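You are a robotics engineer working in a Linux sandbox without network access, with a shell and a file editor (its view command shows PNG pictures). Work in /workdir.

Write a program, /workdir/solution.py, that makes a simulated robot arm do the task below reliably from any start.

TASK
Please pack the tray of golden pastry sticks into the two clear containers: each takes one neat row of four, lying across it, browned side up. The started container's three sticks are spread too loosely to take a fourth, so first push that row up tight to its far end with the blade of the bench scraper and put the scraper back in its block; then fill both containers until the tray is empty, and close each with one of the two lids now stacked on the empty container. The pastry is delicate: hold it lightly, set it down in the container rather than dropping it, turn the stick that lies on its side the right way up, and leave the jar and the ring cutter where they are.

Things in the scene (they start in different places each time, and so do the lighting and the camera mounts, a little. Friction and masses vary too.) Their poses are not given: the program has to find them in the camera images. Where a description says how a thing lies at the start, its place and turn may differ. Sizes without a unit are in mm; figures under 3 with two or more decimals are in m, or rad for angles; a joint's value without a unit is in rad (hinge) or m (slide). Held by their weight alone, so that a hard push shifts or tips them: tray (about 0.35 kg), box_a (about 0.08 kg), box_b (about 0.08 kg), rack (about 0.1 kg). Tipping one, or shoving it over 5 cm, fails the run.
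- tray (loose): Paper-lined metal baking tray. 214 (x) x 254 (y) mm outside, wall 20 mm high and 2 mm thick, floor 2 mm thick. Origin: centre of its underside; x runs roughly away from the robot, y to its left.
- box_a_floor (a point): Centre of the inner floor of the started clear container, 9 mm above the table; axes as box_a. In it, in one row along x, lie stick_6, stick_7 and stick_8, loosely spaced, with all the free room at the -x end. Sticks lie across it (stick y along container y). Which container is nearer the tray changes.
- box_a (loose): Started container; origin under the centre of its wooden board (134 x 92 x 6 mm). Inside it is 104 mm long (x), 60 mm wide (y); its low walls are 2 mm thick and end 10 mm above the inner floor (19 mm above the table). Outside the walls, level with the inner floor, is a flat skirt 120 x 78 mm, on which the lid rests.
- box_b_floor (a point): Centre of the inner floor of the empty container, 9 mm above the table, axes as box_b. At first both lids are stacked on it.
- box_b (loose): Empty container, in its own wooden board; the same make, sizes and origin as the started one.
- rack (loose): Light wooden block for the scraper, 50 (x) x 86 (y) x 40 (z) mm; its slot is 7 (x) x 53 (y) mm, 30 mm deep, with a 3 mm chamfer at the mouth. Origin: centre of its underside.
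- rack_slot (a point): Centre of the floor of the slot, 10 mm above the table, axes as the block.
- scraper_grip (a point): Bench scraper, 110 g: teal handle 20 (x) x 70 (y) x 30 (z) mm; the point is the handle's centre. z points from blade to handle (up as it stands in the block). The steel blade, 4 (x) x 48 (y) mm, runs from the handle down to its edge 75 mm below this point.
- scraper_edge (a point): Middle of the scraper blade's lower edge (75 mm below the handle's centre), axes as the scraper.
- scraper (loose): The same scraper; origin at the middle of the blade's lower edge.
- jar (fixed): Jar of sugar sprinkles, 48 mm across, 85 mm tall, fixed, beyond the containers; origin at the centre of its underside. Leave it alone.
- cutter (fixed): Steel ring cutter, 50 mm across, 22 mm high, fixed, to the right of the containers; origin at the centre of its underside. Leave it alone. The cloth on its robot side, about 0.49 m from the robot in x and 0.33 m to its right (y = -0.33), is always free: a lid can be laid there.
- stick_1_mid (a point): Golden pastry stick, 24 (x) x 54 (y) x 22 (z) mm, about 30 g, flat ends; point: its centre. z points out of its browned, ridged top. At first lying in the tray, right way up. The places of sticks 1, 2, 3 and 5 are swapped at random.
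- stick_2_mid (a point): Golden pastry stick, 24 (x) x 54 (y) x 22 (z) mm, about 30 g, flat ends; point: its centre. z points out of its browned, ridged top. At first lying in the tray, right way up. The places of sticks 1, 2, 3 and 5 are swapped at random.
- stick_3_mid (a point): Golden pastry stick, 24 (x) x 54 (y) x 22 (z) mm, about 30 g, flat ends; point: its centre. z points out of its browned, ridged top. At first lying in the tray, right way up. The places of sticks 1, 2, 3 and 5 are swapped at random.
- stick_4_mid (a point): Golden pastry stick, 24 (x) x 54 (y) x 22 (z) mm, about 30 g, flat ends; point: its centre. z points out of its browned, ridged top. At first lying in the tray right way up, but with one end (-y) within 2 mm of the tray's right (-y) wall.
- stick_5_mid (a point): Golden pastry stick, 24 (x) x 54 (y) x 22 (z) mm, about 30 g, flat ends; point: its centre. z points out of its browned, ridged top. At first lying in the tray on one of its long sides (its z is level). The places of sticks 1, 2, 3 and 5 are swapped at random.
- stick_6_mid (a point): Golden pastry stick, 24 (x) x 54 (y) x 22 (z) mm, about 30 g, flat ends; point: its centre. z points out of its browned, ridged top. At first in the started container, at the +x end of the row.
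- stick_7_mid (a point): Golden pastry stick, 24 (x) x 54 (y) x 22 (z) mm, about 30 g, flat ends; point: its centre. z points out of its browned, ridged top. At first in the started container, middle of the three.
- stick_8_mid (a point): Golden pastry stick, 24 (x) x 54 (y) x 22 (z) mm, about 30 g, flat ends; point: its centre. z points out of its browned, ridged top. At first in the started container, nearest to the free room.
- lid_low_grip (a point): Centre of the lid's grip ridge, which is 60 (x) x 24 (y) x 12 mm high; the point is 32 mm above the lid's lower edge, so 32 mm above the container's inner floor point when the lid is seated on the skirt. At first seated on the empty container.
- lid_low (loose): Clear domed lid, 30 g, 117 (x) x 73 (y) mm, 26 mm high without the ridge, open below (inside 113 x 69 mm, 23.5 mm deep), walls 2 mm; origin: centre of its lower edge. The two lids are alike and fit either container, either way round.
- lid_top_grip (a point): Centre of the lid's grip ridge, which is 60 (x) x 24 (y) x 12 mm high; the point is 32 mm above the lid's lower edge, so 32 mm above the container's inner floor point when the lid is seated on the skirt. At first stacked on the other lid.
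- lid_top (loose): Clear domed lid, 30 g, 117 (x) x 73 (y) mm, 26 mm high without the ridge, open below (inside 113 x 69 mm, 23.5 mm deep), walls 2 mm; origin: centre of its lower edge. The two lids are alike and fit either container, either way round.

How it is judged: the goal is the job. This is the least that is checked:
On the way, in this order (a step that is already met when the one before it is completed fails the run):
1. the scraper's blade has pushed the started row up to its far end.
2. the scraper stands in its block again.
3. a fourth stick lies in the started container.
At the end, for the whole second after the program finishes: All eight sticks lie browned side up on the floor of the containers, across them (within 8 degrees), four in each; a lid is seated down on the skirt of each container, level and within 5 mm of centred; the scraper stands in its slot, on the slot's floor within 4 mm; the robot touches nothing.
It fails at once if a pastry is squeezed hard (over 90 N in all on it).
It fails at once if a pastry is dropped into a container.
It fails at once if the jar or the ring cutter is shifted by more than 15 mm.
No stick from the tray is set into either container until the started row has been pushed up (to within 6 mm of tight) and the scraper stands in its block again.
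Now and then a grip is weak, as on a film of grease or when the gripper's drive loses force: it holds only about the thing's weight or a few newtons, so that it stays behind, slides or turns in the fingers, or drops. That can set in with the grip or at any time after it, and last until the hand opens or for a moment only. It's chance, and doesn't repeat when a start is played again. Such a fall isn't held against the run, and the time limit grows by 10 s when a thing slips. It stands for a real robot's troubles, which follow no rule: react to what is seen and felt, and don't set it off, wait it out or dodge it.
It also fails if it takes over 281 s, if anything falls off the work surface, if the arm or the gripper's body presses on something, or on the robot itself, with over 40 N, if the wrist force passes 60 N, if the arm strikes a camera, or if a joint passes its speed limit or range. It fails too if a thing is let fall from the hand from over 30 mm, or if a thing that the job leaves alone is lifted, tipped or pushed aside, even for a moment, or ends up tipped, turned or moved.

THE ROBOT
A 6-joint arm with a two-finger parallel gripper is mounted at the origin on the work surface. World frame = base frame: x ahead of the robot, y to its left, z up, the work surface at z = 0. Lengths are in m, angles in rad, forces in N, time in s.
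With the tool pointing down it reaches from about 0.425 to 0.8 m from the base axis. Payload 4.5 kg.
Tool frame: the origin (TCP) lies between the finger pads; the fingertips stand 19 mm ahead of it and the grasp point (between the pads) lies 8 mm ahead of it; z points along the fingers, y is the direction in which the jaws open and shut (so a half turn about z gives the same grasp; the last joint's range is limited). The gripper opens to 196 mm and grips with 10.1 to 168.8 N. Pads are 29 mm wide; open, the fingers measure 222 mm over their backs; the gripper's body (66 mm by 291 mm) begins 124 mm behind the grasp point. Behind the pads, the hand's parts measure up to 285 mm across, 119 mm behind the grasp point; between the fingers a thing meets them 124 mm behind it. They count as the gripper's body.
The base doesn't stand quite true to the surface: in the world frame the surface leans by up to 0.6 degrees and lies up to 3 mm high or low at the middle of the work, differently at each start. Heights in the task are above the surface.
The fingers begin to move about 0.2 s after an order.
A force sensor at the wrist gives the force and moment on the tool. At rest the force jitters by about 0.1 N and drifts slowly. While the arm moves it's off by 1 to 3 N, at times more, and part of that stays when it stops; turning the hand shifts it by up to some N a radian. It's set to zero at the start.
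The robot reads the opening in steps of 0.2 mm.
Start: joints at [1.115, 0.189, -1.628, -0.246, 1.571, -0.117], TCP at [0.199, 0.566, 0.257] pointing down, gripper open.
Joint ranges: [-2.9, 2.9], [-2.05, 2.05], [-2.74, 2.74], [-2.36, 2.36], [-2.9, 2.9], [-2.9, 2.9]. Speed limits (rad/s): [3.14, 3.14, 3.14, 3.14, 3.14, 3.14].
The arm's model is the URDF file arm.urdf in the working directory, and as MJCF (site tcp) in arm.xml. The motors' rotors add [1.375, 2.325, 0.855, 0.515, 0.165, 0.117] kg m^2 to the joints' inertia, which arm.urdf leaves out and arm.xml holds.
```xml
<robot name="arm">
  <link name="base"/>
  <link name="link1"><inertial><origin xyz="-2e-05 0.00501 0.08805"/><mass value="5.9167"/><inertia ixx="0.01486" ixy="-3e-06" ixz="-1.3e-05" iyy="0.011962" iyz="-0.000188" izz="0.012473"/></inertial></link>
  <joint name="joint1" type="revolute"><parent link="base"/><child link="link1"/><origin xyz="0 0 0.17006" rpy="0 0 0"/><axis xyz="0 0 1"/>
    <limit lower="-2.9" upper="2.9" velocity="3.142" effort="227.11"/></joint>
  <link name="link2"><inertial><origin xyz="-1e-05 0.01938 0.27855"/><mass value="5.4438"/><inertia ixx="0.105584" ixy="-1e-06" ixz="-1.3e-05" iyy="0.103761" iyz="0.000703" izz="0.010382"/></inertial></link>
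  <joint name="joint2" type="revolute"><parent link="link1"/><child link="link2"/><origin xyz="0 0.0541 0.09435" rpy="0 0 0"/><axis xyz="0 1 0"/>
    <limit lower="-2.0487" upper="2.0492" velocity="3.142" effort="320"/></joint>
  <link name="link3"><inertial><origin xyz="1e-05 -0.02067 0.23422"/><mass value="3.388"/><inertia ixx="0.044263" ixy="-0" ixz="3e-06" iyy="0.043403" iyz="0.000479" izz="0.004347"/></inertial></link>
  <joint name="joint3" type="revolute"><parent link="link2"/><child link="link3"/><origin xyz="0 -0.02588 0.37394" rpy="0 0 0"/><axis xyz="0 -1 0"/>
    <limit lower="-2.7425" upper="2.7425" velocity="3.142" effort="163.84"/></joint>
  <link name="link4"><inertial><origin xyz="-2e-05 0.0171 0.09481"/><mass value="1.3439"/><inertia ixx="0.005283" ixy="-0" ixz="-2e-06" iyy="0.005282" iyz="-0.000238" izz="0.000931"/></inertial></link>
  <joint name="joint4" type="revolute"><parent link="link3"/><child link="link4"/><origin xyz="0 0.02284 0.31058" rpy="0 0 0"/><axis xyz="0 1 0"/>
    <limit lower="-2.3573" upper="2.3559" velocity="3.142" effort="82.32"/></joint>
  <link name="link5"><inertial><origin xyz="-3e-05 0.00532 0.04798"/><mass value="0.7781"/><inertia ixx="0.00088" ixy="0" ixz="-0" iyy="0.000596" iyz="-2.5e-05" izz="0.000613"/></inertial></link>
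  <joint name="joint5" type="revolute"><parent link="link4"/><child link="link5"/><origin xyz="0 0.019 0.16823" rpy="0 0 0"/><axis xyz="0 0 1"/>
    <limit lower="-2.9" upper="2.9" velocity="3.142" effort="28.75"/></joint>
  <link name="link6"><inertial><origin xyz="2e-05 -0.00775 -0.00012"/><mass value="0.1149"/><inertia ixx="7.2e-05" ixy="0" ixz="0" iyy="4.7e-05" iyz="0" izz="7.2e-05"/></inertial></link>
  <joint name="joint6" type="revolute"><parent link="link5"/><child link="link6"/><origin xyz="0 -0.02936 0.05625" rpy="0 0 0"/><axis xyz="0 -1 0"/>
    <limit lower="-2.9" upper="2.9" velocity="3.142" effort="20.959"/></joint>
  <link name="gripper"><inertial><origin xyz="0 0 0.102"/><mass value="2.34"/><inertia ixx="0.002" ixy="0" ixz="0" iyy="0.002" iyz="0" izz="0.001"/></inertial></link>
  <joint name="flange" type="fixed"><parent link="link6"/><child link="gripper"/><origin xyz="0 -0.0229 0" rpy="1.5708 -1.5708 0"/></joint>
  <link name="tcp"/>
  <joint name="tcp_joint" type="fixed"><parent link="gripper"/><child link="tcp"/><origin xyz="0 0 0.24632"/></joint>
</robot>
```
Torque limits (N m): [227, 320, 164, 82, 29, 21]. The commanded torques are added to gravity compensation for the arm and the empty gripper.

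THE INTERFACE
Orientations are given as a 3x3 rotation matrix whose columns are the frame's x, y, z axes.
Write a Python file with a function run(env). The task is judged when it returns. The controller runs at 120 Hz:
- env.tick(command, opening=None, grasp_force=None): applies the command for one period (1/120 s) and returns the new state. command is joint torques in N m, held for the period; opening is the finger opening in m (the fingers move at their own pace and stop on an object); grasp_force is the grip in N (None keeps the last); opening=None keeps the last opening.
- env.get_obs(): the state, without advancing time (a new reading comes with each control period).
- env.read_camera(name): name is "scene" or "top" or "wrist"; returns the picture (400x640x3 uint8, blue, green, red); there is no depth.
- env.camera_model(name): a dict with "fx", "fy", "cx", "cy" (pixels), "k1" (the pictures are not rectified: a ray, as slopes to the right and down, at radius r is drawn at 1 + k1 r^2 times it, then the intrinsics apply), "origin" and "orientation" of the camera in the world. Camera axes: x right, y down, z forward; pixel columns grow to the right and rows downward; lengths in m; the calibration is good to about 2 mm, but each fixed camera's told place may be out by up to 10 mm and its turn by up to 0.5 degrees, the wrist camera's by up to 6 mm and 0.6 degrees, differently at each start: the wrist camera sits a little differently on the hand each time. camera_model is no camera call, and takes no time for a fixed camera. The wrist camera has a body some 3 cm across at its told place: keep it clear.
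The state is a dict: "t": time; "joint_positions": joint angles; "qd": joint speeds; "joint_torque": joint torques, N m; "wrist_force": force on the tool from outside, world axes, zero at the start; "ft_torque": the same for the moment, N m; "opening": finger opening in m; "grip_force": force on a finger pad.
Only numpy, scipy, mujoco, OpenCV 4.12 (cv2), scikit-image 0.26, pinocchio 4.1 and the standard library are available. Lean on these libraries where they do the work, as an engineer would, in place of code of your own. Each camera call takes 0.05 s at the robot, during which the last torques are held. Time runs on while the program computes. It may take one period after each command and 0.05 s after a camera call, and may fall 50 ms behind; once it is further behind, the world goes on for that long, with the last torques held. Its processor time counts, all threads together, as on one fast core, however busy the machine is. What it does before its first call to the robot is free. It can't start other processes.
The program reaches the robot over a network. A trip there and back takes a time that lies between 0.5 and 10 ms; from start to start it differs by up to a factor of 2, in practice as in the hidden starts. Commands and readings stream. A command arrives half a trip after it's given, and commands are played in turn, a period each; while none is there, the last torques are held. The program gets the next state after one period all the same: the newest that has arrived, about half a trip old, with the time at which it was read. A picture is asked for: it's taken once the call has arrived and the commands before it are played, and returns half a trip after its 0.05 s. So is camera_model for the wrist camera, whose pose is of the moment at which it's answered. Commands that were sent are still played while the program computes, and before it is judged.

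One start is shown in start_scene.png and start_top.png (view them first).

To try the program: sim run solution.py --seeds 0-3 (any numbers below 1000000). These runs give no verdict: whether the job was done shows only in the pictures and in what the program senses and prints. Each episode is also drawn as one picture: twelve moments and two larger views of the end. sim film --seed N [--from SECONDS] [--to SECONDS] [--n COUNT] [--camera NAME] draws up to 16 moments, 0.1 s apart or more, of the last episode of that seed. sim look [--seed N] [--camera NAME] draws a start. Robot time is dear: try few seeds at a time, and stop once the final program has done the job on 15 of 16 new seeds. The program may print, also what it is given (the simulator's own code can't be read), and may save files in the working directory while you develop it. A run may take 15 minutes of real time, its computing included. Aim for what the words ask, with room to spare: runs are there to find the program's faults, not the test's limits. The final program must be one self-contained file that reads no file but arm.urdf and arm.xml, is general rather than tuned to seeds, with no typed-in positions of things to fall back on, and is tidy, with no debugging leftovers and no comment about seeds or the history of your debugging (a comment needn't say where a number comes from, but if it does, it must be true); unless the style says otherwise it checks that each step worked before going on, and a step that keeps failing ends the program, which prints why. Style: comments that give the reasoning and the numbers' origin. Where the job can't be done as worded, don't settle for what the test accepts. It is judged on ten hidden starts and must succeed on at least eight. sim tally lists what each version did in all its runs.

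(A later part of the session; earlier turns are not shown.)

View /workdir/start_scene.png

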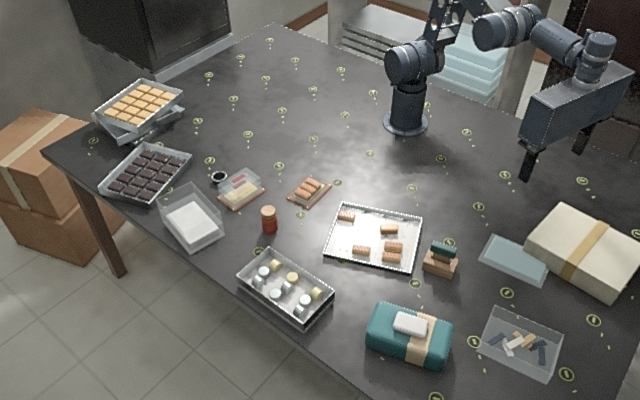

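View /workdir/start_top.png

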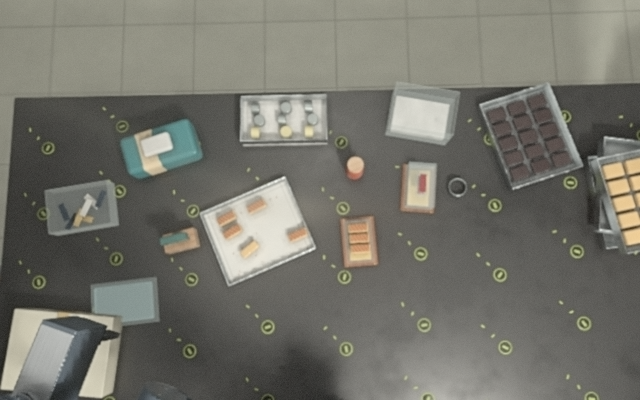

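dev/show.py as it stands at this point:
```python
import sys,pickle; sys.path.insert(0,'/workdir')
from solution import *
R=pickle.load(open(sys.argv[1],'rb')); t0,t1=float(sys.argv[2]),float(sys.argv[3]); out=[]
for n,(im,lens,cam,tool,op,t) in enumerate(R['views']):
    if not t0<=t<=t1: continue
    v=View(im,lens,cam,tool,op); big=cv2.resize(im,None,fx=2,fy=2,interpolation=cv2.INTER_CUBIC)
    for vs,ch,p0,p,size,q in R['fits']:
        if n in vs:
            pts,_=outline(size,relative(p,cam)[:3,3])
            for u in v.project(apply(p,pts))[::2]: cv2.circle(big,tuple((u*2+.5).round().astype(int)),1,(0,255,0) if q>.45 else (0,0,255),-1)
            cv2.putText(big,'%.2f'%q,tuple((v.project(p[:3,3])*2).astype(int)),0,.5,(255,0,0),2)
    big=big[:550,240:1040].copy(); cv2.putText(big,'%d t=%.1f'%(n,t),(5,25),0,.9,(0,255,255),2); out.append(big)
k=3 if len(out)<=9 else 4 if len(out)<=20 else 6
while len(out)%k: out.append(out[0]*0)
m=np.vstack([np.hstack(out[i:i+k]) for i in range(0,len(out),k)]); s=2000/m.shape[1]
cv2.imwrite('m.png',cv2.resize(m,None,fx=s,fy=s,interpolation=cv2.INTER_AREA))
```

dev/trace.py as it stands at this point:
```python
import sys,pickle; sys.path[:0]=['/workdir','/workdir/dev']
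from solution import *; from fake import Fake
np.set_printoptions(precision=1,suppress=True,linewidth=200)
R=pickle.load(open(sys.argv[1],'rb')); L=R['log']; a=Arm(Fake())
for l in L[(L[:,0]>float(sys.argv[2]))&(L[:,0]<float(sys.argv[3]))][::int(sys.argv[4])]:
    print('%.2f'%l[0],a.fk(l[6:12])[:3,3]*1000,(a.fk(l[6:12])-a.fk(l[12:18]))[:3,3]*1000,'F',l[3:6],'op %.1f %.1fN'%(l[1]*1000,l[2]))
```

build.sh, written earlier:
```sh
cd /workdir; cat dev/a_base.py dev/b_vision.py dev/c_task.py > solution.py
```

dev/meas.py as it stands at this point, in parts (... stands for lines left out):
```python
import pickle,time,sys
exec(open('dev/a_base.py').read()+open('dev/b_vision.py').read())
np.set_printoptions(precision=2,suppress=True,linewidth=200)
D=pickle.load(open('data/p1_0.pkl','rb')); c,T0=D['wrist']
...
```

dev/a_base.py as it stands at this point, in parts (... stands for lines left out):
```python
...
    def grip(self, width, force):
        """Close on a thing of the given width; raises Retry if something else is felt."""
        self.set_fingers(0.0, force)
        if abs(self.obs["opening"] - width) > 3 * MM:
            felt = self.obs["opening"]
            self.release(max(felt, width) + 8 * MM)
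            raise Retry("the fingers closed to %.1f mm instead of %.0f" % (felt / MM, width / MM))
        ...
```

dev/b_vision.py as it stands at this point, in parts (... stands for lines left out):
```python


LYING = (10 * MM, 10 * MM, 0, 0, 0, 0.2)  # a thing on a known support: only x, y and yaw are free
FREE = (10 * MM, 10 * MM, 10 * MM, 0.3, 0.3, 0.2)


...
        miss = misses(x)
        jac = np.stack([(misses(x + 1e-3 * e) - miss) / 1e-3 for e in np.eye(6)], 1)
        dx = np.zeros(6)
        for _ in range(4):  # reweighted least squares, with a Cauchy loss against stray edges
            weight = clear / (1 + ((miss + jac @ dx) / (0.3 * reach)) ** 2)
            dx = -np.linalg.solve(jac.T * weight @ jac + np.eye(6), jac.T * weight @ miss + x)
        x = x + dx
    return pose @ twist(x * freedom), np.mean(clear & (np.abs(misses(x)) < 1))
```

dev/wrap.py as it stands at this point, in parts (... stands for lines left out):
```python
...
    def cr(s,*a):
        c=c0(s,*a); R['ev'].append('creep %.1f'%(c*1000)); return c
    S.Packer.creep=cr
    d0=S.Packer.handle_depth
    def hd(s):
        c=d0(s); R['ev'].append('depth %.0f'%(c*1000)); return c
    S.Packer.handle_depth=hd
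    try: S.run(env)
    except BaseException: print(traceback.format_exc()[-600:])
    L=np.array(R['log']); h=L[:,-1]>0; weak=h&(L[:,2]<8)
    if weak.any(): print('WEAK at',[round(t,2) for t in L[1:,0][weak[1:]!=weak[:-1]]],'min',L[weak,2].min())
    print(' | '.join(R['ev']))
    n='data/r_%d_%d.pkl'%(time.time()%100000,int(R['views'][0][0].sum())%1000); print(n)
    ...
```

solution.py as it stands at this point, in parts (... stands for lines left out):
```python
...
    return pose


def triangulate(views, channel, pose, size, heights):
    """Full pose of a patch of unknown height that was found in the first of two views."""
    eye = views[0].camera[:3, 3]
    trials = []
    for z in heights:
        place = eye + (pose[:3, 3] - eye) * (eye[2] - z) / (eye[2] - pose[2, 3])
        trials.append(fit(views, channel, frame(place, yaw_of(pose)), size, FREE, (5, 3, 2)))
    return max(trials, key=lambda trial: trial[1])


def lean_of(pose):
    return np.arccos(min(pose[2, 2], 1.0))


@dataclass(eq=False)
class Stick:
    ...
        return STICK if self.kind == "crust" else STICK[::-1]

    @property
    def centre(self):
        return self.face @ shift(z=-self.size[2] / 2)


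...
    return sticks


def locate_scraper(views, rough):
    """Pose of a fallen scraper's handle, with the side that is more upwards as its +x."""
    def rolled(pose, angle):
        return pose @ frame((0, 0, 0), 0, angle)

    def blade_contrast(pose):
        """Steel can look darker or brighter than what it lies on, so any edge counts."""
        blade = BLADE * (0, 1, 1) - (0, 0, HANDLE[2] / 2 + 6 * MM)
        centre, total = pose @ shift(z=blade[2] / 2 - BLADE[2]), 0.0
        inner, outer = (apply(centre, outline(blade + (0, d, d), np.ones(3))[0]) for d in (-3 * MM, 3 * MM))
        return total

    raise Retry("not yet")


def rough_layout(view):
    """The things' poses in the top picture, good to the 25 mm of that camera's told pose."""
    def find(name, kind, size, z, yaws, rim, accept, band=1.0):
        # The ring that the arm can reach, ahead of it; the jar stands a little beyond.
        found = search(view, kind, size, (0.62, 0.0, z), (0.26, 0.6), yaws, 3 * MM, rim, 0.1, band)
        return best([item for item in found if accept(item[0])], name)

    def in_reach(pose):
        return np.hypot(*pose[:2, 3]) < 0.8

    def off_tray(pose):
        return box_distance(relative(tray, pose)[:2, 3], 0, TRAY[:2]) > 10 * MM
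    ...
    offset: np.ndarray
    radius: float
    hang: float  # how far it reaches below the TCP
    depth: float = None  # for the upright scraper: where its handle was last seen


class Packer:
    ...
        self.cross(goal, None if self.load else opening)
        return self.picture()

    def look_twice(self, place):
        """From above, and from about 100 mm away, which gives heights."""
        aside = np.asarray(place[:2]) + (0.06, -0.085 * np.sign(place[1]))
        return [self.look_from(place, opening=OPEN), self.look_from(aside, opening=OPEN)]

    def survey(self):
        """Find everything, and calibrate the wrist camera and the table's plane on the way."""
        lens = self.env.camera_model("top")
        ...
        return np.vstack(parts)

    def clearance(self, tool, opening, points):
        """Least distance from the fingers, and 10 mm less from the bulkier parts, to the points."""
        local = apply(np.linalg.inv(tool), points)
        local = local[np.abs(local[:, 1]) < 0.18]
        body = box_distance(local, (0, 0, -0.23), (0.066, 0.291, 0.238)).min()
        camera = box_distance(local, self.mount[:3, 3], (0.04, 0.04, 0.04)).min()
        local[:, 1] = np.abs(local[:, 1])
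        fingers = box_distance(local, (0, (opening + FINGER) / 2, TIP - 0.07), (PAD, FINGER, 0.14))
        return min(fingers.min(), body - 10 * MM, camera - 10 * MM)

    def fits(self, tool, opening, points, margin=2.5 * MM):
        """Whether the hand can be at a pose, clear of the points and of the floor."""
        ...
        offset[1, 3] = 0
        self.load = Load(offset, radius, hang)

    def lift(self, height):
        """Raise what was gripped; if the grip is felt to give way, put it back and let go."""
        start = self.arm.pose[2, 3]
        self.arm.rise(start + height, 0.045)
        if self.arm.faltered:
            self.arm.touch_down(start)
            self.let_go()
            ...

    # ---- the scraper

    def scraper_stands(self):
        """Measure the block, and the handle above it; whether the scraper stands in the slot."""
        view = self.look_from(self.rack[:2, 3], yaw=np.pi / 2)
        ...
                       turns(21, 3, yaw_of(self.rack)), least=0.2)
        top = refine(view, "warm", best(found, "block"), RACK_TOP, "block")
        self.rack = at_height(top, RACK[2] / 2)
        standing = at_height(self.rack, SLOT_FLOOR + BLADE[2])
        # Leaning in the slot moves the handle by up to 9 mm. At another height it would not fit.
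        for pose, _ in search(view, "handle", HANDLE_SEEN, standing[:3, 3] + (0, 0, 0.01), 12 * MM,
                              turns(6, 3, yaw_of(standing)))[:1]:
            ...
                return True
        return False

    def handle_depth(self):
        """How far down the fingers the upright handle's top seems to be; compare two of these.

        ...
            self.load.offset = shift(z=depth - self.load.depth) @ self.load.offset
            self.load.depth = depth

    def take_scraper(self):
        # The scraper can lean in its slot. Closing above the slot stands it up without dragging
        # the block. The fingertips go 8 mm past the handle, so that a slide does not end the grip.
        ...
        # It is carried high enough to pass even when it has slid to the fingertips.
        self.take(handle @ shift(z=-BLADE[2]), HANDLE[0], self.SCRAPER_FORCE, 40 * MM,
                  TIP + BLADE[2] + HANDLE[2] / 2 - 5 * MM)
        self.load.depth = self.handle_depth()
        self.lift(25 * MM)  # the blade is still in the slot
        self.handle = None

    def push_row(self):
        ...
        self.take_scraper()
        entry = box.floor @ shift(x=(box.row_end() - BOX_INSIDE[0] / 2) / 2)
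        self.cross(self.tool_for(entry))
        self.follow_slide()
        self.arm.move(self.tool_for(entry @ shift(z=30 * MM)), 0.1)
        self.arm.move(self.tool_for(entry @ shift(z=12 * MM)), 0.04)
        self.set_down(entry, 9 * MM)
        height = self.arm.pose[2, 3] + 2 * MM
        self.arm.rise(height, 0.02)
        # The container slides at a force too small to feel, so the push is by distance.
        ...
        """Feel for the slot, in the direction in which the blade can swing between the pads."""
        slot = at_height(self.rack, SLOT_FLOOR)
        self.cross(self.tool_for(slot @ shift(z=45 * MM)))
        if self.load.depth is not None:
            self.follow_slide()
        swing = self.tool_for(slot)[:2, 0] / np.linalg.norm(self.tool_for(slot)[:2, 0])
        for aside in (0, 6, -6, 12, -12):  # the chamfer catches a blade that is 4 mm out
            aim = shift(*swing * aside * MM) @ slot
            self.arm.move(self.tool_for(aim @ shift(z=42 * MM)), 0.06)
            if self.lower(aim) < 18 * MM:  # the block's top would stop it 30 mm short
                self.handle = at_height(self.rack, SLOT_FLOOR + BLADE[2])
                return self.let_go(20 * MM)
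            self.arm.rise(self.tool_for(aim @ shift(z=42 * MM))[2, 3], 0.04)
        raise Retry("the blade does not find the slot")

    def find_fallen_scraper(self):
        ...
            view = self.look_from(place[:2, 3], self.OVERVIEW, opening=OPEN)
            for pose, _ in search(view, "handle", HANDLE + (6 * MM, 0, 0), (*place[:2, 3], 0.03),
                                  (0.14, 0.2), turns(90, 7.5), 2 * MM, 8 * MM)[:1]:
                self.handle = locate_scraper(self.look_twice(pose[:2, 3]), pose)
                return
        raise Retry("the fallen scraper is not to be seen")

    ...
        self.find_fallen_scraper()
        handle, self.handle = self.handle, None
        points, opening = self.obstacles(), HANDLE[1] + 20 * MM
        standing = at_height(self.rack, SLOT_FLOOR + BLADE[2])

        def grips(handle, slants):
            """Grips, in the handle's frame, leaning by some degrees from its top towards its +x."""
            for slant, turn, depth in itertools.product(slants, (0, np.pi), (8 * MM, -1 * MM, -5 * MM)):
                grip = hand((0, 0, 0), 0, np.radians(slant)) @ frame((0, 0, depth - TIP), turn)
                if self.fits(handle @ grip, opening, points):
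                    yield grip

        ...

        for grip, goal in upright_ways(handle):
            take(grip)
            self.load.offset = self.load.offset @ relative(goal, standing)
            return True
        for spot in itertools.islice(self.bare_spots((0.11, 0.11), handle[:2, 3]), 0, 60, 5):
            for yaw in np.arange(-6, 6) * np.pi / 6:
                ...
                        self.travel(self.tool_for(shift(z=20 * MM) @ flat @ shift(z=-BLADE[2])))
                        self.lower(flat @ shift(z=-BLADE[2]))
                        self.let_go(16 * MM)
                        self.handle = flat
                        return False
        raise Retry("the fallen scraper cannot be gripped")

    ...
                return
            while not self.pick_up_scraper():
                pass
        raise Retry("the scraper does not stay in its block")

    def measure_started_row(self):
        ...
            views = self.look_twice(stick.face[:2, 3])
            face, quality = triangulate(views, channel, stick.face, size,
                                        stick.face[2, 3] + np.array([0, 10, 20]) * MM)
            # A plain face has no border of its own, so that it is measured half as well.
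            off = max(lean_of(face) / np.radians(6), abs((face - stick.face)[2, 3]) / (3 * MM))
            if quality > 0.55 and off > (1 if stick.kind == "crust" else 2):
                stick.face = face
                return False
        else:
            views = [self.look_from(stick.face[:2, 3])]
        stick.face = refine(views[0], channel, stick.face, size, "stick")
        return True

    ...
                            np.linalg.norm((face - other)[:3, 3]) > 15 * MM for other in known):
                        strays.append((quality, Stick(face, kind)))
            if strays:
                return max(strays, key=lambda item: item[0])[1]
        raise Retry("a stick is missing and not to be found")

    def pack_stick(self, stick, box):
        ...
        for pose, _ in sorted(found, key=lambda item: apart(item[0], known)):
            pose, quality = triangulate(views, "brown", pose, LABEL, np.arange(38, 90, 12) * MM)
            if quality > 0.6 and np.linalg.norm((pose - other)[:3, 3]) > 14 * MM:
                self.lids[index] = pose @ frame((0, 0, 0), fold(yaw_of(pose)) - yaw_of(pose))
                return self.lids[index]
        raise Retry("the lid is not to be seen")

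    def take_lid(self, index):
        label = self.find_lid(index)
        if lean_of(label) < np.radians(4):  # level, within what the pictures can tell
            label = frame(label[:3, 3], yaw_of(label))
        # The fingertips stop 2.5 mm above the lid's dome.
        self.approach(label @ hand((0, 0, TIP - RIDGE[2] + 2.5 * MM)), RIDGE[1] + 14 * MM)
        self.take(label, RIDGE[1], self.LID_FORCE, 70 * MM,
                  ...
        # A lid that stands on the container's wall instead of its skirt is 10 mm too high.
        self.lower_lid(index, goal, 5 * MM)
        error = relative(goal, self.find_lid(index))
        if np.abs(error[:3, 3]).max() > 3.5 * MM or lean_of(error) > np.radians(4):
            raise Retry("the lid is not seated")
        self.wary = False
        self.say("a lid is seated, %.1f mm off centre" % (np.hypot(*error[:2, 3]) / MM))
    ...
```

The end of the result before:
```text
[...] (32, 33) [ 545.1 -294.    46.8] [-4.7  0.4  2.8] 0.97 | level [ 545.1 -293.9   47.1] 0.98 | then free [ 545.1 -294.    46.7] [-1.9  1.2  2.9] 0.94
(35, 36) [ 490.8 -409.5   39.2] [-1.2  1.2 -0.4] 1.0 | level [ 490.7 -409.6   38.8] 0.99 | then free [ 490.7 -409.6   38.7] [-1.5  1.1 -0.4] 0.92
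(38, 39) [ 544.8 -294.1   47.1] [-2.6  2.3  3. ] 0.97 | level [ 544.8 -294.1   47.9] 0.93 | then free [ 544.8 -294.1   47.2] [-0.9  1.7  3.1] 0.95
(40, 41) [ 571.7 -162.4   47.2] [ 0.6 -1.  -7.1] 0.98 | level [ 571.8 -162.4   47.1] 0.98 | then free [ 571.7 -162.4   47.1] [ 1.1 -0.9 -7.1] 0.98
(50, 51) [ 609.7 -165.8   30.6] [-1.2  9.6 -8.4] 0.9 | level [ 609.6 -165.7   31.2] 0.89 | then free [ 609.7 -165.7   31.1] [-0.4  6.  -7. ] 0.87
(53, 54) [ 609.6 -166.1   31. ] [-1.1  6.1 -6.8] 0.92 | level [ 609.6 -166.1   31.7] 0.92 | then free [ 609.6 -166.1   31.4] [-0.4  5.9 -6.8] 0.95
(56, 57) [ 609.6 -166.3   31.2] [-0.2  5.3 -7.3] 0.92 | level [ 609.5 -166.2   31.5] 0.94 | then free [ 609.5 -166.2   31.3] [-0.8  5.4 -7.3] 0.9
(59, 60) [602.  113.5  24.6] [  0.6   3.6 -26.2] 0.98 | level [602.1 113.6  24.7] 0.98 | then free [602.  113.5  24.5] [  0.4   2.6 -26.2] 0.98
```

```bash
cd /workdir; cat > dev/ed.py <<'EOF'
def sub(s,a,b):
    assert s.count(a)==1,(s.count(a),a); return s.replace(a,b)
def between(s,a,b,new):
    i=s.index(a); j=s.index(b,i); return s[:i]+new+s[j:]
EOF
python3 - <<'EOF'
import sys; sys.path.insert(0,'dev')
from ed import *
a=open('dev/a_base.py').read()
a=sub(a,'''        if abs(self.obs["opening"] - width) > 3 * MM:
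''','''        # A stick with a plain face up is 22 or 24 mm wide; everything else is known exactly.
        if abs(self.obs["opening"] - width) > (2.6 if width == STICK[2] else 1.4) * MM:
''')
open('dev/a_base.py','w').write(a)
b=open('dev/b_vision.py').read()
b=sub(b,'''FREE = (10 * MM, 10 * MM, 10 * MM, 0.3, 0.3, 0.2)''','''LEVEL = (10 * MM, 10 * MM, 10 * MM, 0, 0, 0.2)
FREE = (10 * MM, 10 * MM, 10 * MM, 0.15, 0.15, 0.2)''')
open('dev/b_vision.py','w').write(b)
c=open('dev/c_task.py').read()
c=between(c,"def triangulate(","def lean_of",'''def triangulate(views, channel, pose, size, heights):
    """Pose and quality of a thing of unknown height that was found in the first of the views.

    From two views the height is good to 1 mm, but the lean only to several degrees.
    """
    eye = views[0].camera[:3, 3]
    trials = []
    for z in heights:
        place = eye + (pose[:3, 3] - eye) * (eye[2] - z) / (eye[2] - pose[2, 3])
        trials.append(fit(views, channel, frame(place, yaw_of(pose)), size, LEVEL, (5, 3, 2)))
    return fit(views, channel, max(trials, key=lambda trial: trial[1])[0], size, FREE, (4, 3, 2, 2))


''')
c=between(c,"def locate_scraper(","def rough_layout",'''def locate_scraper(views, rough):
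    """Pose of a fallen scraper's handle, with the side that is more upwards as its +x."""
    lying, quality = triangulate(views, "teal", rough, HANDLE_SEEN[::-1], np.arange(10, 90, 10) * MM)
    if quality < 0.4:
        raise Retry("the fallen scraper's outline does not fit")
    # The handle shows its long axis well, but only the blade shows its roll about that axis.
    along, across = np.linspace(-0.07, -0.025, 12), np.linspace(-0.02, 0.02, 12)
    border = np.array([(0, side * BLADE[1] / 2, z) for side in (-1, 1) for z in along]
                      + [(0, y, -BLADE[2]) for y in across])
    outward = np.repeat([(0, -2 * MM, 0), (0, 2 * MM, 0), (0, 0, -2 * MM)], 12, axis=0)

    def blade_contrast(pose):
        """Steel can look darker or brighter than what it lies on, so any edge counts."""
        steps = [np.subtract(*(view.sample(view.bright, view.project(apply(pose, border + d)))
                               for d in (outward, -outward))) for view in views]
        return np.minimum(np.abs(steps), 25).mean()

    rolls = [lying @ frame((0, 0, 0), 0, angle) for angle in np.radians(np.arange(0, 360, 3))]
    possible = [pose for pose in rolls if -3 * MM < (pose @ shift(z=-BLADE[2]))[2, 3] < pose[2, 3] + 0.04]
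    pose = max(possible, key=blade_contrast)
    pose, _ = fit(views, "teal", pose, HANDLE_SEEN, (3 * MM, 3 * MM, 3 * MM, 0, 0, 0), (3, 2))
    return pose @ frame((0, 0, 0), np.pi * (pose[2, 0] < 0))


''')
c=between(c,"    def look_twice(","    def survey(self)",'''    def look_aside(self, place, side):
        """A picture from about 100 mm beside the point above a place; side is 1 or -1."""
        step = np.array([0.06, -0.085 * np.sign(place[1])])
        return self.look_from(np.asarray(place[:2]) + side * step, opening=OPEN)

    def look_twice(self, place):
        """From above and from the side, which gives heights."""
        return [self.look_from(place, opening=OPEN), self.look_aside(place, 1)]

    def settle(self, views, patch, pose, flat_heights, tolerance):
        """A thing at a height where it lies flat is level; else a third view measures its lean."""
        level = frame(pose[:3, 3], yaw_of(pose))
        if np.abs(np.asarray(flat_heights) - pose[2, 3]).min() < tolerance:
            return level, True
        views = views + [self.look_aside(pose[:2, 3], -1)]
        trials = [fit(views, patch[0], start, patch[1], FREE) for start in (level, pose)]
        return max(trials, key=lambda trial: trial[1])[0], False

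''')
c=between(c,'''        """Least distance from the fingers''',"        return min(fingers",'''        """Least distance from the fingers, and 10 mm less from the bulkier parts, to the points.

        The space between the fingers counts too: what stands in it would be pinched.
        """
        local = apply(np.linalg.inv(tool), points)
        body = box_distance(local, (0, 0, -0.23), (0.066, 0.291, 0.238)).min()
        camera = box_distance(local, self.mount[:3, 3], (0.04, 0.04, 0.04)).min()
        fingers = box_distance(local, (0, 0, TIP - 0.07), (PAD, opening + 2 * FINGER, 0.14))
''')
c=sub(c,'''    def lift(self, height):
        """Raise what was gripped; if the grip is felt to give way, put it back and let go."""''','''    def lift(self, height, has_slid=lambda: False):
        """Raise what was gripped; if the grip is felt or seen to give way, put it back."""''')
c=sub(c,"        if self.arm.faltered:","        if self.arm.faltered or has_slid():")
c=sub(c,'''    depth: float = None  # for the upright scraper: where its handle was last seen
''','')
c=between(c,"    def scraper_stands(","        standing = at_height(self.rack, SLOT_FLOOR + BLADE[2])\n        # Leaning",'''    def find_rack(self):
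        view = self.look_from(self.rack[:2, 3], yaw=np.pi / 2)
        found = search(view, "block", RACK, (*self.rack[:2, 3], RACK[2]), 50 * MM,
                       turns(21, 3, yaw_of(self.rack)), least=0.2)
        top = refine(view, "warm", best(found, "block"), RACK_TOP, "block")
        self.rack = at_height(top, RACK[2] / 2)
        return view

    def scraper_stands(self):
        """Measure the block, and the handle above it; whether the scraper stands in the slot."""
        view = self.find_rack()
''')
c=between(c,"    def handle_depth(","    def take_scraper",'''    def slide(self):
        """How far the upright scraper has slid down in the fingers, to about 5 mm.

        It is read from where the teal of the handle's top fades at its outer end. Over the rounded
        edge that happens as if the top were 10 mm lower, as seen in pictures without a slide.
        """
        handle = self.load.offset @ shift(z=BLADE[2] + HANDLE[2] / 2)
        if abs(handle[1, 0]) < 0.9:
            return 0.0  # held by its ends, after a fall
        view = self.picture()
        slides = np.arange(-25, 55) * MM
        edge = [[(HANDLE_SEEN[1] / 2, y * MM, handle[2, 3] + 10 * MM + slide) for y in (-4, 0, 4)]
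                for slide in slides]
        teal = view.sample(view.teal, view.project(apply(view.tool, np.array(edge)))).mean(1)
        return np.max(slides[teal >= 0.8 * teal.max()], initial=0.0)

''')
c=sub(c,'''        self.load.depth = self.handle_depth()
        self.lift(25 * MM)  # the blade is still in the slot
''','''        self.lift(25 * MM, lambda: self.slide() > 10 * MM)  # the blade is still in the slot
''')
c=sub(c,'''        self.follow_slide()
        self.arm.move(self.tool_for(entry @ shift(z=30 * MM)), 0.1)
        self.arm.move(self.tool_for(entry @ shift(z=12 * MM)), 0.04)
        self.set_down(entry, 9 * MM)
''','''        slide = self.slide()
        self.arm.move(self.tool_for(entry @ shift(z=30 * MM + slide)), 0.1)
        self.arm.move(self.tool_for(entry @ shift(z=12 * MM + slide)), 0.04)
        self.set_down(entry, 9 * MM + slide)
''')
c=sub(c,'''        if self.load.depth is not None:
            self.follow_slide()
''','''        slide = self.slide()
''')
c=between(c,"            self.arm.move(self.tool_for(aim @ shift(z=42","        raise Retry(\"the blade does not",'''            above = self.tool_for(aim @ shift(z=40 * MM + slide))
            self.arm.move(above, 0.06)
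            if self.lower(aim) < 15 * MM + slide:  # the block's top would stop it 30 mm short
                self.handle = at_height(self.rack, SLOT_FLOOR + BLADE[2])
                return self.let_go(20 * MM)
            self.arm.rise(above[2, 3], 0.04)
''')
c=sub(c,'''                self.handle = locate_scraper(self.look_twice(pose[:2, 3]), pose)
''','''                views = self.look_twice(pose[:2, 3]) + [self.look_aside(pose[:2, 3], -1)]
                found = search(views[0], "handle", HANDLE + (6 * MM, 0, 0), pose[:3, 3], 30 * MM,
                               turns(90, 5), rim=8 * MM)
                self.handle = locate_scraper(views, best(found, "fallen scraper"))
''')
c=between(c,"            for slant, turn, depth in","                if self.fits(handle @ grip",'''            for slant, turn, up in itertools.product(slants, (0, np.pi), (0, 4 * MM, 8 * MM)):
                # The fingertips go 4 mm past the centre, raised as the table demands.
                grip = hand((up, 0, 0), 0, np.radians(slant)) @ frame((0, 0, 4 * MM - TIP), turn)
''')
c=sub(c,'''@ relative(goal, standing)
            return True''','''@ relative(goal, standing)
            return''')
c=sub(c,'''                        self.handle = flat
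                        return False''','''                        self.handle = flat
                        return''')
c=between(c,"        for _ in range(4):\n            if self.load is not None:\n                self.insert","        raise Retry(\"the scraper does not stay",'''        if self.load is not None and self.wary:
            self.find_rack()
        for _ in range(5):
            if self.load is not None:
                self.insert_scraper()
            if self.scraper_stands():
                return
            self.pick_up_scraper()
''')
c=between(c,"            # A plain face has no border","        else:\n            views = [self.look_from(stick",'''            if quality > 0.55:
                face, flat = self.settle(views, stick.patch, face, [stick.face[2, 3]], stick.doubt)
                if not flat:
                    stick.face = face
                    return False
''')
c=sub(c,'''    @property
    def centre(self):''','''    @property
    def doubt(self):
        """How well its height is known: a plain face may be 22 or 24 mm up, and has no border."""
        return (2.5 if self.kind == "crust" else 5) * MM

    @property
    def centre(self):''')
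c=sub(c,'''                return max(strays, key=lambda item: item[0])[1]
''','''                stick = max(strays, key=lambda item: item[0])[1]
                views = self.look_twice(stick.face[:2, 3])
                face, _ = fit(views, stick.patch[0], stick.face, stick.patch[1], FREE)
                floors = np.array([0, TRAY_FLOOR, BOX_FLOOR])
                stick.face, _ = self.settle(views, stick.patch, face, floors + stick.size[2], 2 * MM)
                return stick
''')
c=sub(c,'''                self.lids[index] = pose @ frame(''','''                floors = np.array([0, BOX_FLOOR, BOX_FLOOR + LID[2]])  # table, container, other lid
                pose, _ = self.settle(views, ("brown", LABEL), pose, floors + LID_HEIGHT, 2 * MM)
                self.lids[index] = pose @ frame(''')
c=sub(c,'''        if lean_of(label) < np.radians(4):  # level, within what the pictures can tell
            label = frame(label[:3, 3], yaw_of(label))
''','')
c=sub(c,'''        if np.abs(error[:3, 3]).max() > 3.5 * MM or lean_of(error) > np.radians(4):
''','''        if np.hypot(*error[:2, 3]) > 4 * MM or abs(error[2, 3]) > 2.5 * MM:
''')
open('dev/c_task.py','w').write(c)
w=open('dev/wrap.py').read()
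w=w.replace("handle_depth","slide").replace("'depth %","'slide %").replace("[round(t,2) for","[round(float(t),2) for")
open('dev/wrap.py','w').write(w)
EOF
sh dev/build.sh; time sim run dev/wrap.py --seeds 0-1
```

```text
seed 0: ran (158.01 s, 3.23 s of it while the program computed)
  peaks (forces smoothed over 0.04 s; joint_speed as a share of its limit): {'wrist_N': 6.67, 'joint_speed': 0.64}
  printed:
     11.6 s  calibrated to 0.38 mm
     43.5 s  the row is 0.0 mm from tight, the scraper stands in its block
     55.4 s  a stick is packed, 4 in the row
     66.4 s  a lid is seated, 0.2 mm off centre
     88.4 s  a stick is packed, 1 in the row
     99.6 s  a stick is packed, 2 in the row
    108.0 s  a stick with its crust up is laid afresh
    118.6 s  a stick is packed, 3 in the row
    130.8 s  a stick with its dough up is laid afresh
    144.3 s  a stick is packed, 4 in the row
    156.4 s  a lid is seated, 0.3 mm off centre
    156.4 s  done
    WEAK at [71.14, 74.59] min 7.915932834148407
    21.6 grip 19.7 45.0N | slide 0 | slide 6 | 28.6 touch 0.17 | slide 1 | 38.9 touch -0.03 | 48.4 grip 54.0 12.0N | creep 0.2 | 53.1 touch 0.06 | 59.9 grip 23.9 20.0N | creep 0.1 | 63.5 touch -0.19 | 70.6 grip 23.9 20.0N | 74.7 touch -1.96 | 81.2 grip 54.0 12.0N | creep 0.3 | 86.0 touch 0.06 | 92.5 grip 54.0 12.0N | creep 0.1 | 97.3 touch 0.11 | 104.2 grip 23.9 12.0N | 107.2 touch -0.04 | 112.4 grip 54.0 12.0N | creep 0.2 | 116.3 touch 0.02 | 124.5 grip 53.8 12.0N | 130.0 touch 0.65 | 137.5 grip 54.0 12.0N | creep -0.0 | 142.0 touch 0.04 | 148.9 grip 23.9 20.0N | creep -0.0 | 153.2 touch -0.18
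    data/r_26836_603.pkl
seed 1: ran (160.66 s, 4.34 s of it while the program computed)
  peaks (forces smoothed over 0.04 s; joint_speed as a share of its limit): {'wrist_N': 6.66, 'joint_speed': 0.64}
  printed:
     11.6 s  calibrated to 0.22 mm
     42.2 s  the row is 0.1 mm from tight, the scraper stands in its block
     54.3 s  a stick is packed, 4 in the row
     65.4 s  a lid is seated, 0.5 mm off centre
     87.0 s  a stick is packed, 1 in the row
     98.0 s  a stick is packed, 2 in the row
    107.0 s  a stick with its crust up is laid afresh
    113.7 s  filling: the grip is weak
    128.2 s  a stick is packed, 3 in the row
    131.5 s  filling: the way to [0.586 0.139 0.075] is out of reach
    138.3 s  filling: the way to [0.586 0.139 0.075] is out of reach
    145.1 s  filling: the way to [0.586 0.139 0.075] is out of reach
    152.0 s  filling: the way to [0.586 0.139 0.075] is out of reach
    158.8 s  filling: the way to [0.586 0.139 0.075] is out of reach
    159.1 s  stopped: filling went wrong 5 times
    WEAK at [111.67, 111.83] min 3.736087717115879
    21.3 grip 19.7 45.0N | slide 0 | slide 0 | 27.7 touch -0.22 | slide 0 | 37.7 touch -0.09 | 46.9 grip 54.0 12.0N | creep -0.0 | 52.1 touch -0.24 | 58.8 grip 23.9 20.0N | creep -0.2 | 62.5 touch -0.13 | 69.7 grip 23.9 20.0N | 73.8 touch 0.26 | 80.4 grip 54.0 12.0N | creep 0.3 | 84.7 touch -0.33 | 91.3 grip 54.0 12.0N | creep 0.2 | 95.6 touch -0.18 | 103.1 grip 23.9 12.0N | 106.2 touch -0.08 | 111.6 grip 54.0 12.0N | 113.0 touch -1.01 | 121.8 grip 54.0 12.0N | creep 0.1 | 125.9 touch -0.2
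    data/r_26840_201.pkl
seed 0 drawn, picture: /workdir/pics/film_10_0.png
seed 1 drawn, picture: /workdir/pics/film_10_1.png
2 run

real	1m48.225s
user	0m0.026s
sys	0m0.004s
```

View /workdir/pics/film_10_0.png

```bash
cd /workdir; python3 dev/show.py data/r_26836_603.pkl 100 157; python3 dev/trace.py data/r_26836_603.pkl 70.5 75 20; python3 dev/trace.py data/r_26840_201.pkl 130.5 134 30; sim film --seed 0 --from 122 --to 131 --n 12
```

View /workdir/m.png

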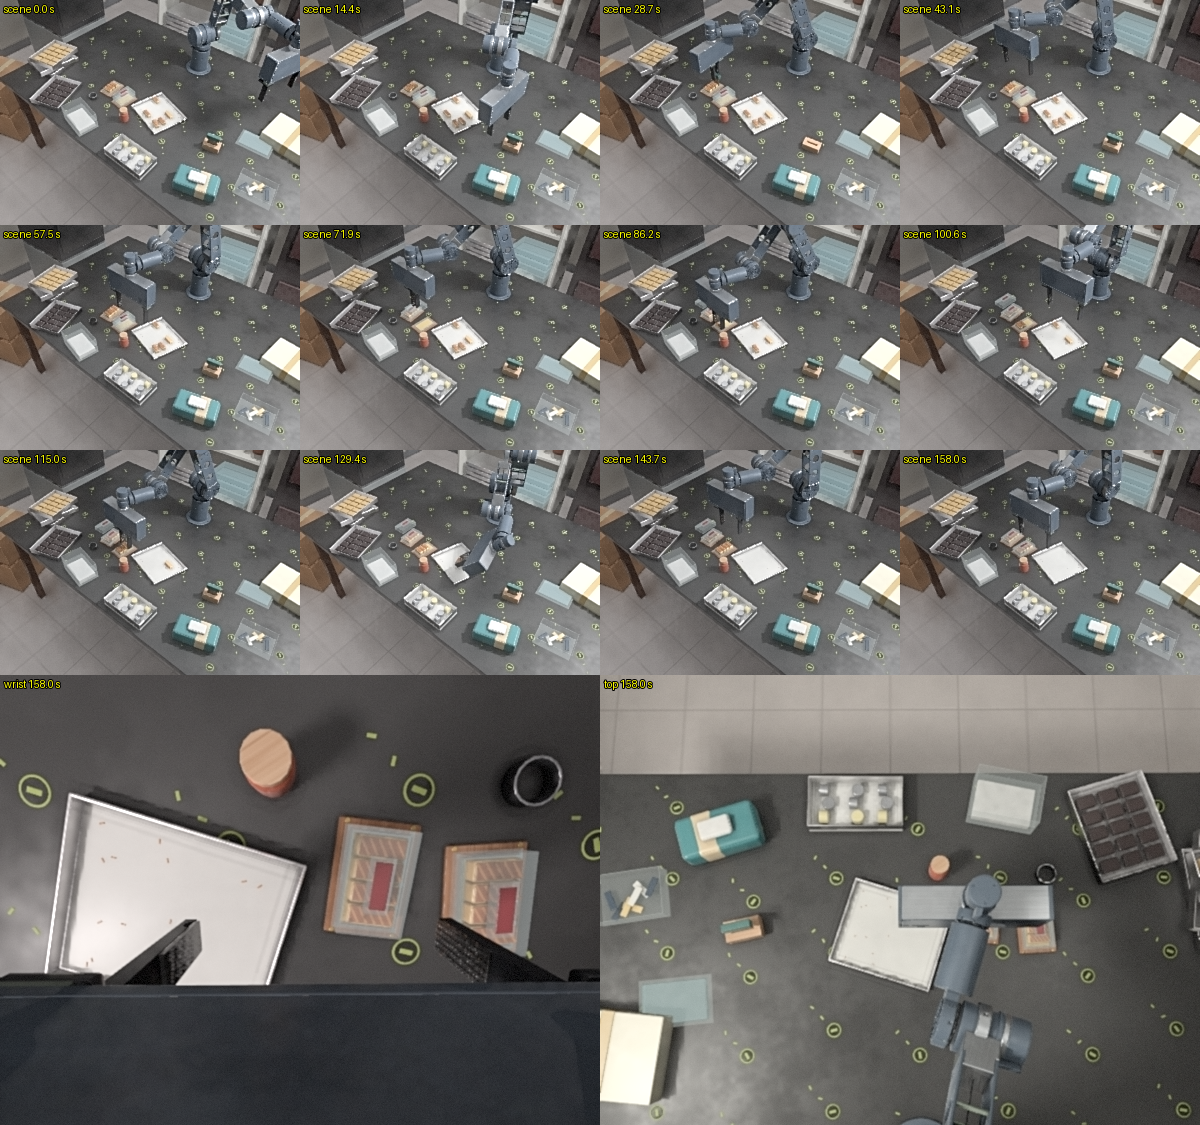

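```text
70.51 [ 570.2 -161.4   58.2] [ 0.  -0.1  0.1] F [ 1.2 -1.5  0.1] op 23.9 20.0N
70.67 [ 569.9 -161.2   59.1] [-0.3 -0.  -0.8] F [ 1.2 -1.9 -2.8] op 23.9 20.0N
70.84 [ 570.1 -161.3   71. ] [-0.2  0.  -0.3] F [ 1.3 -2.4  0.5] op 23.9 20.0N
71.01 [ 570.1 -161.3   73.4] [-0.1  0.  -0.1] F [ 1.3 -1.8 -1.7] op 23.9 20.0N
71.17 [ 570.2 -161.3   84.3] [-0.   0.  -1.2] F [ 1.8 -1.9 -2.2] op 23.9 7.9N
71.34 [ 570.2 -161.4  103.7] [ 0.   0.1 -0.4] F [1.4 0.  0.7] op 23.9 7.9N
71.51 [ 570.2 -161.3  108.9] [0.  0.2 0. ] F [ 1.  -1.4 -1.4] op 23.9 7.9N
71.67 [ 566.5 -172.9  108.7] [ 0.6  2.1 -0.2] F [ 2.9  2.7 -1.2] op 23.9 7.9N
71.84 [ 549.7 -225.1  108.5] [1.1 3.6 0. ] F [ 2.7  0.4 -1.3] op 23.9 7.9N
72.01 [ 524.  -305.   108.1] [1.1 3.6 0.1] F [ 1.1 -3.4  1.4] op 23.9 7.9N
72.17 [ 501.3 -375.7  107.7] [0.8 2.3 0. ] F [ 0.4 -5.4 -0.4] op 23.9 7.9N
72.34 [ 491.  -408.   107.4] [ 0.4  0.6 -0. ] F [ 1.3 -5.3 -0.7] op 23.9 7.9N
72.51 [ 490.3 -410.3  107. ] [0.3 0.3 0.4] F [ 1.7 -1.4  1.7] op 23.9 7.9N
72.67 [ 490.2 -410.2   94.1] [0.2 0.3 1.1] F [-0.2 -0.2  0.6] op 23.9 7.9N
72.84 [ 490.1 -410.2   77. ] [0.2 0.2 0.2] F [ 1.4 -1.8 -1.8] op 23.9 7.9N
73.01 [ 490.2 -410.3   74.3] [0.2 0.2 0.3] F [ 1.6 -1.1  0.3] op 23.9 7.9N
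73.17 [ 490.1 -410.2   64.3] [0.1 0.1 0.4] F [ 0.6 -1.1 -2.4] op 23.9 7.9N
73.34 [ 490.1 -410.2   61.5] [ 0.1  0.1 -0.1] F [ 1.2 -1.8  0.1] op 23.9 7.9N
73.51 [ 490.2 -410.2   61.5] [0.2 0.1 0.2] F [ 1.3 -1.4  0.1] op 23.9 7.9N
73.67 [ 490.1 -410.2   59.1] [0.1 0.1 0.2] F [ 1.2 -1.1 -0. ] op 23.9 7.9N
73.84 [ 490.1 -410.2   56.6] [0.1 0.1 0.2] F [ 1.4 -0.9 -0.1] op 23.9 7.9N
74.01 [ 490.1 -410.2   54.1] [0.1 0.1 0.1] F [ 1.2 -1.5 -0.3] op 23.9 7.9N
74.17 [ 490.1 -410.2   51.6] [0.1 0.1 0.2] F [ 1.2 -1.3  0.1] op 23.9 7.9N
74.34 [ 490.  -410.2   49.1] [0.1 0.1 0.1] F [ 1.1 -1.6 -0.5] op 23.9 7.9N
74.51 [ 490.2 -410.4   46.9] [ 0.2 -0.1  0.4] F [ 1.1 -0.7  1.6] op 23.9 7.9N
74.67 [ 490.4 -410.6   45.7] [ 0.2 -0.1  0.1] F [ 1.5 -1.6  1.3] op 23.9 20.0N
74.84 [ 490.4 -410.6   45.8] [ 0.2 -0.1  0.1] F [ 1.3 -1.6  0.8] op 23.9 20.0N
130.51 [484.5 125.9 130.7] [ 0.1 -0.1 -0.2] F [-1.6  0.3 -0. ] op 130.0 0.0N
130.82 [502.1 129.3 131. ] [-2.3 -0.7  0.2] F [-5.8  0.9 -0.6] op 130.0 0.0N
131.07 [577.6 145.  130.2] [-1.3 -0.3  0. ] F [0.9 0.9 0.3] op 130.0 0.0N
131.32 [593.  148.2 130.1] [ 0.  -0.1 -0. ] F [-1.4  0.5  0.2] op 130.0 0.0N
131.63 [593.1 148.2 136.8] [ 0.  -0.1 -1.2] F [-1.3  0.4 -0.9] op 130.0 0.0N
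131.88 [592.8 146.9 145.1] [0.3 0.9 0.1] F [-0.5  3.5  0.2] op 97.0 0.0N
132.13 [578.6  87.  142.1] [0.8 3.8 0.1] F [-1.3  5.2 -0.8] op 96.6 0.0N
132.38 [548.1 -42.6 136.2] [0.8 4.  0.2] F [-1.7 -2.3  0.2] op 151.6 0.0N
132.63 [ 525.4 -140.3  131.8] [0.4 1.6 0.3] F [-1.8 -5.5  0.9] op 194.7 0.0N
132.88 [ 521.6 -155.4  130.8] [-0.   0.5 -0.1] F [-1.4  0.1  0.2] op 195.9 0.0N
133.25 [ 517.3 -155.8  130.9] [1.1 0.4 0. ] F [1.4 0.7 0.9] op 195.9 0.0N
133.50 [ 510.7 -156.3  130.9] [-0.1  0.1  0. ] F [-1.   0.1 -0.1] op 195.9 0.0N
133.81 [ 521.1 -141.8  130.8] [-1.5 -2.1 -0. ] F [-3.7 -4.1 -0.6] op 195.9 0.0N
picture: /workdir/pics/part_2_0.png
```

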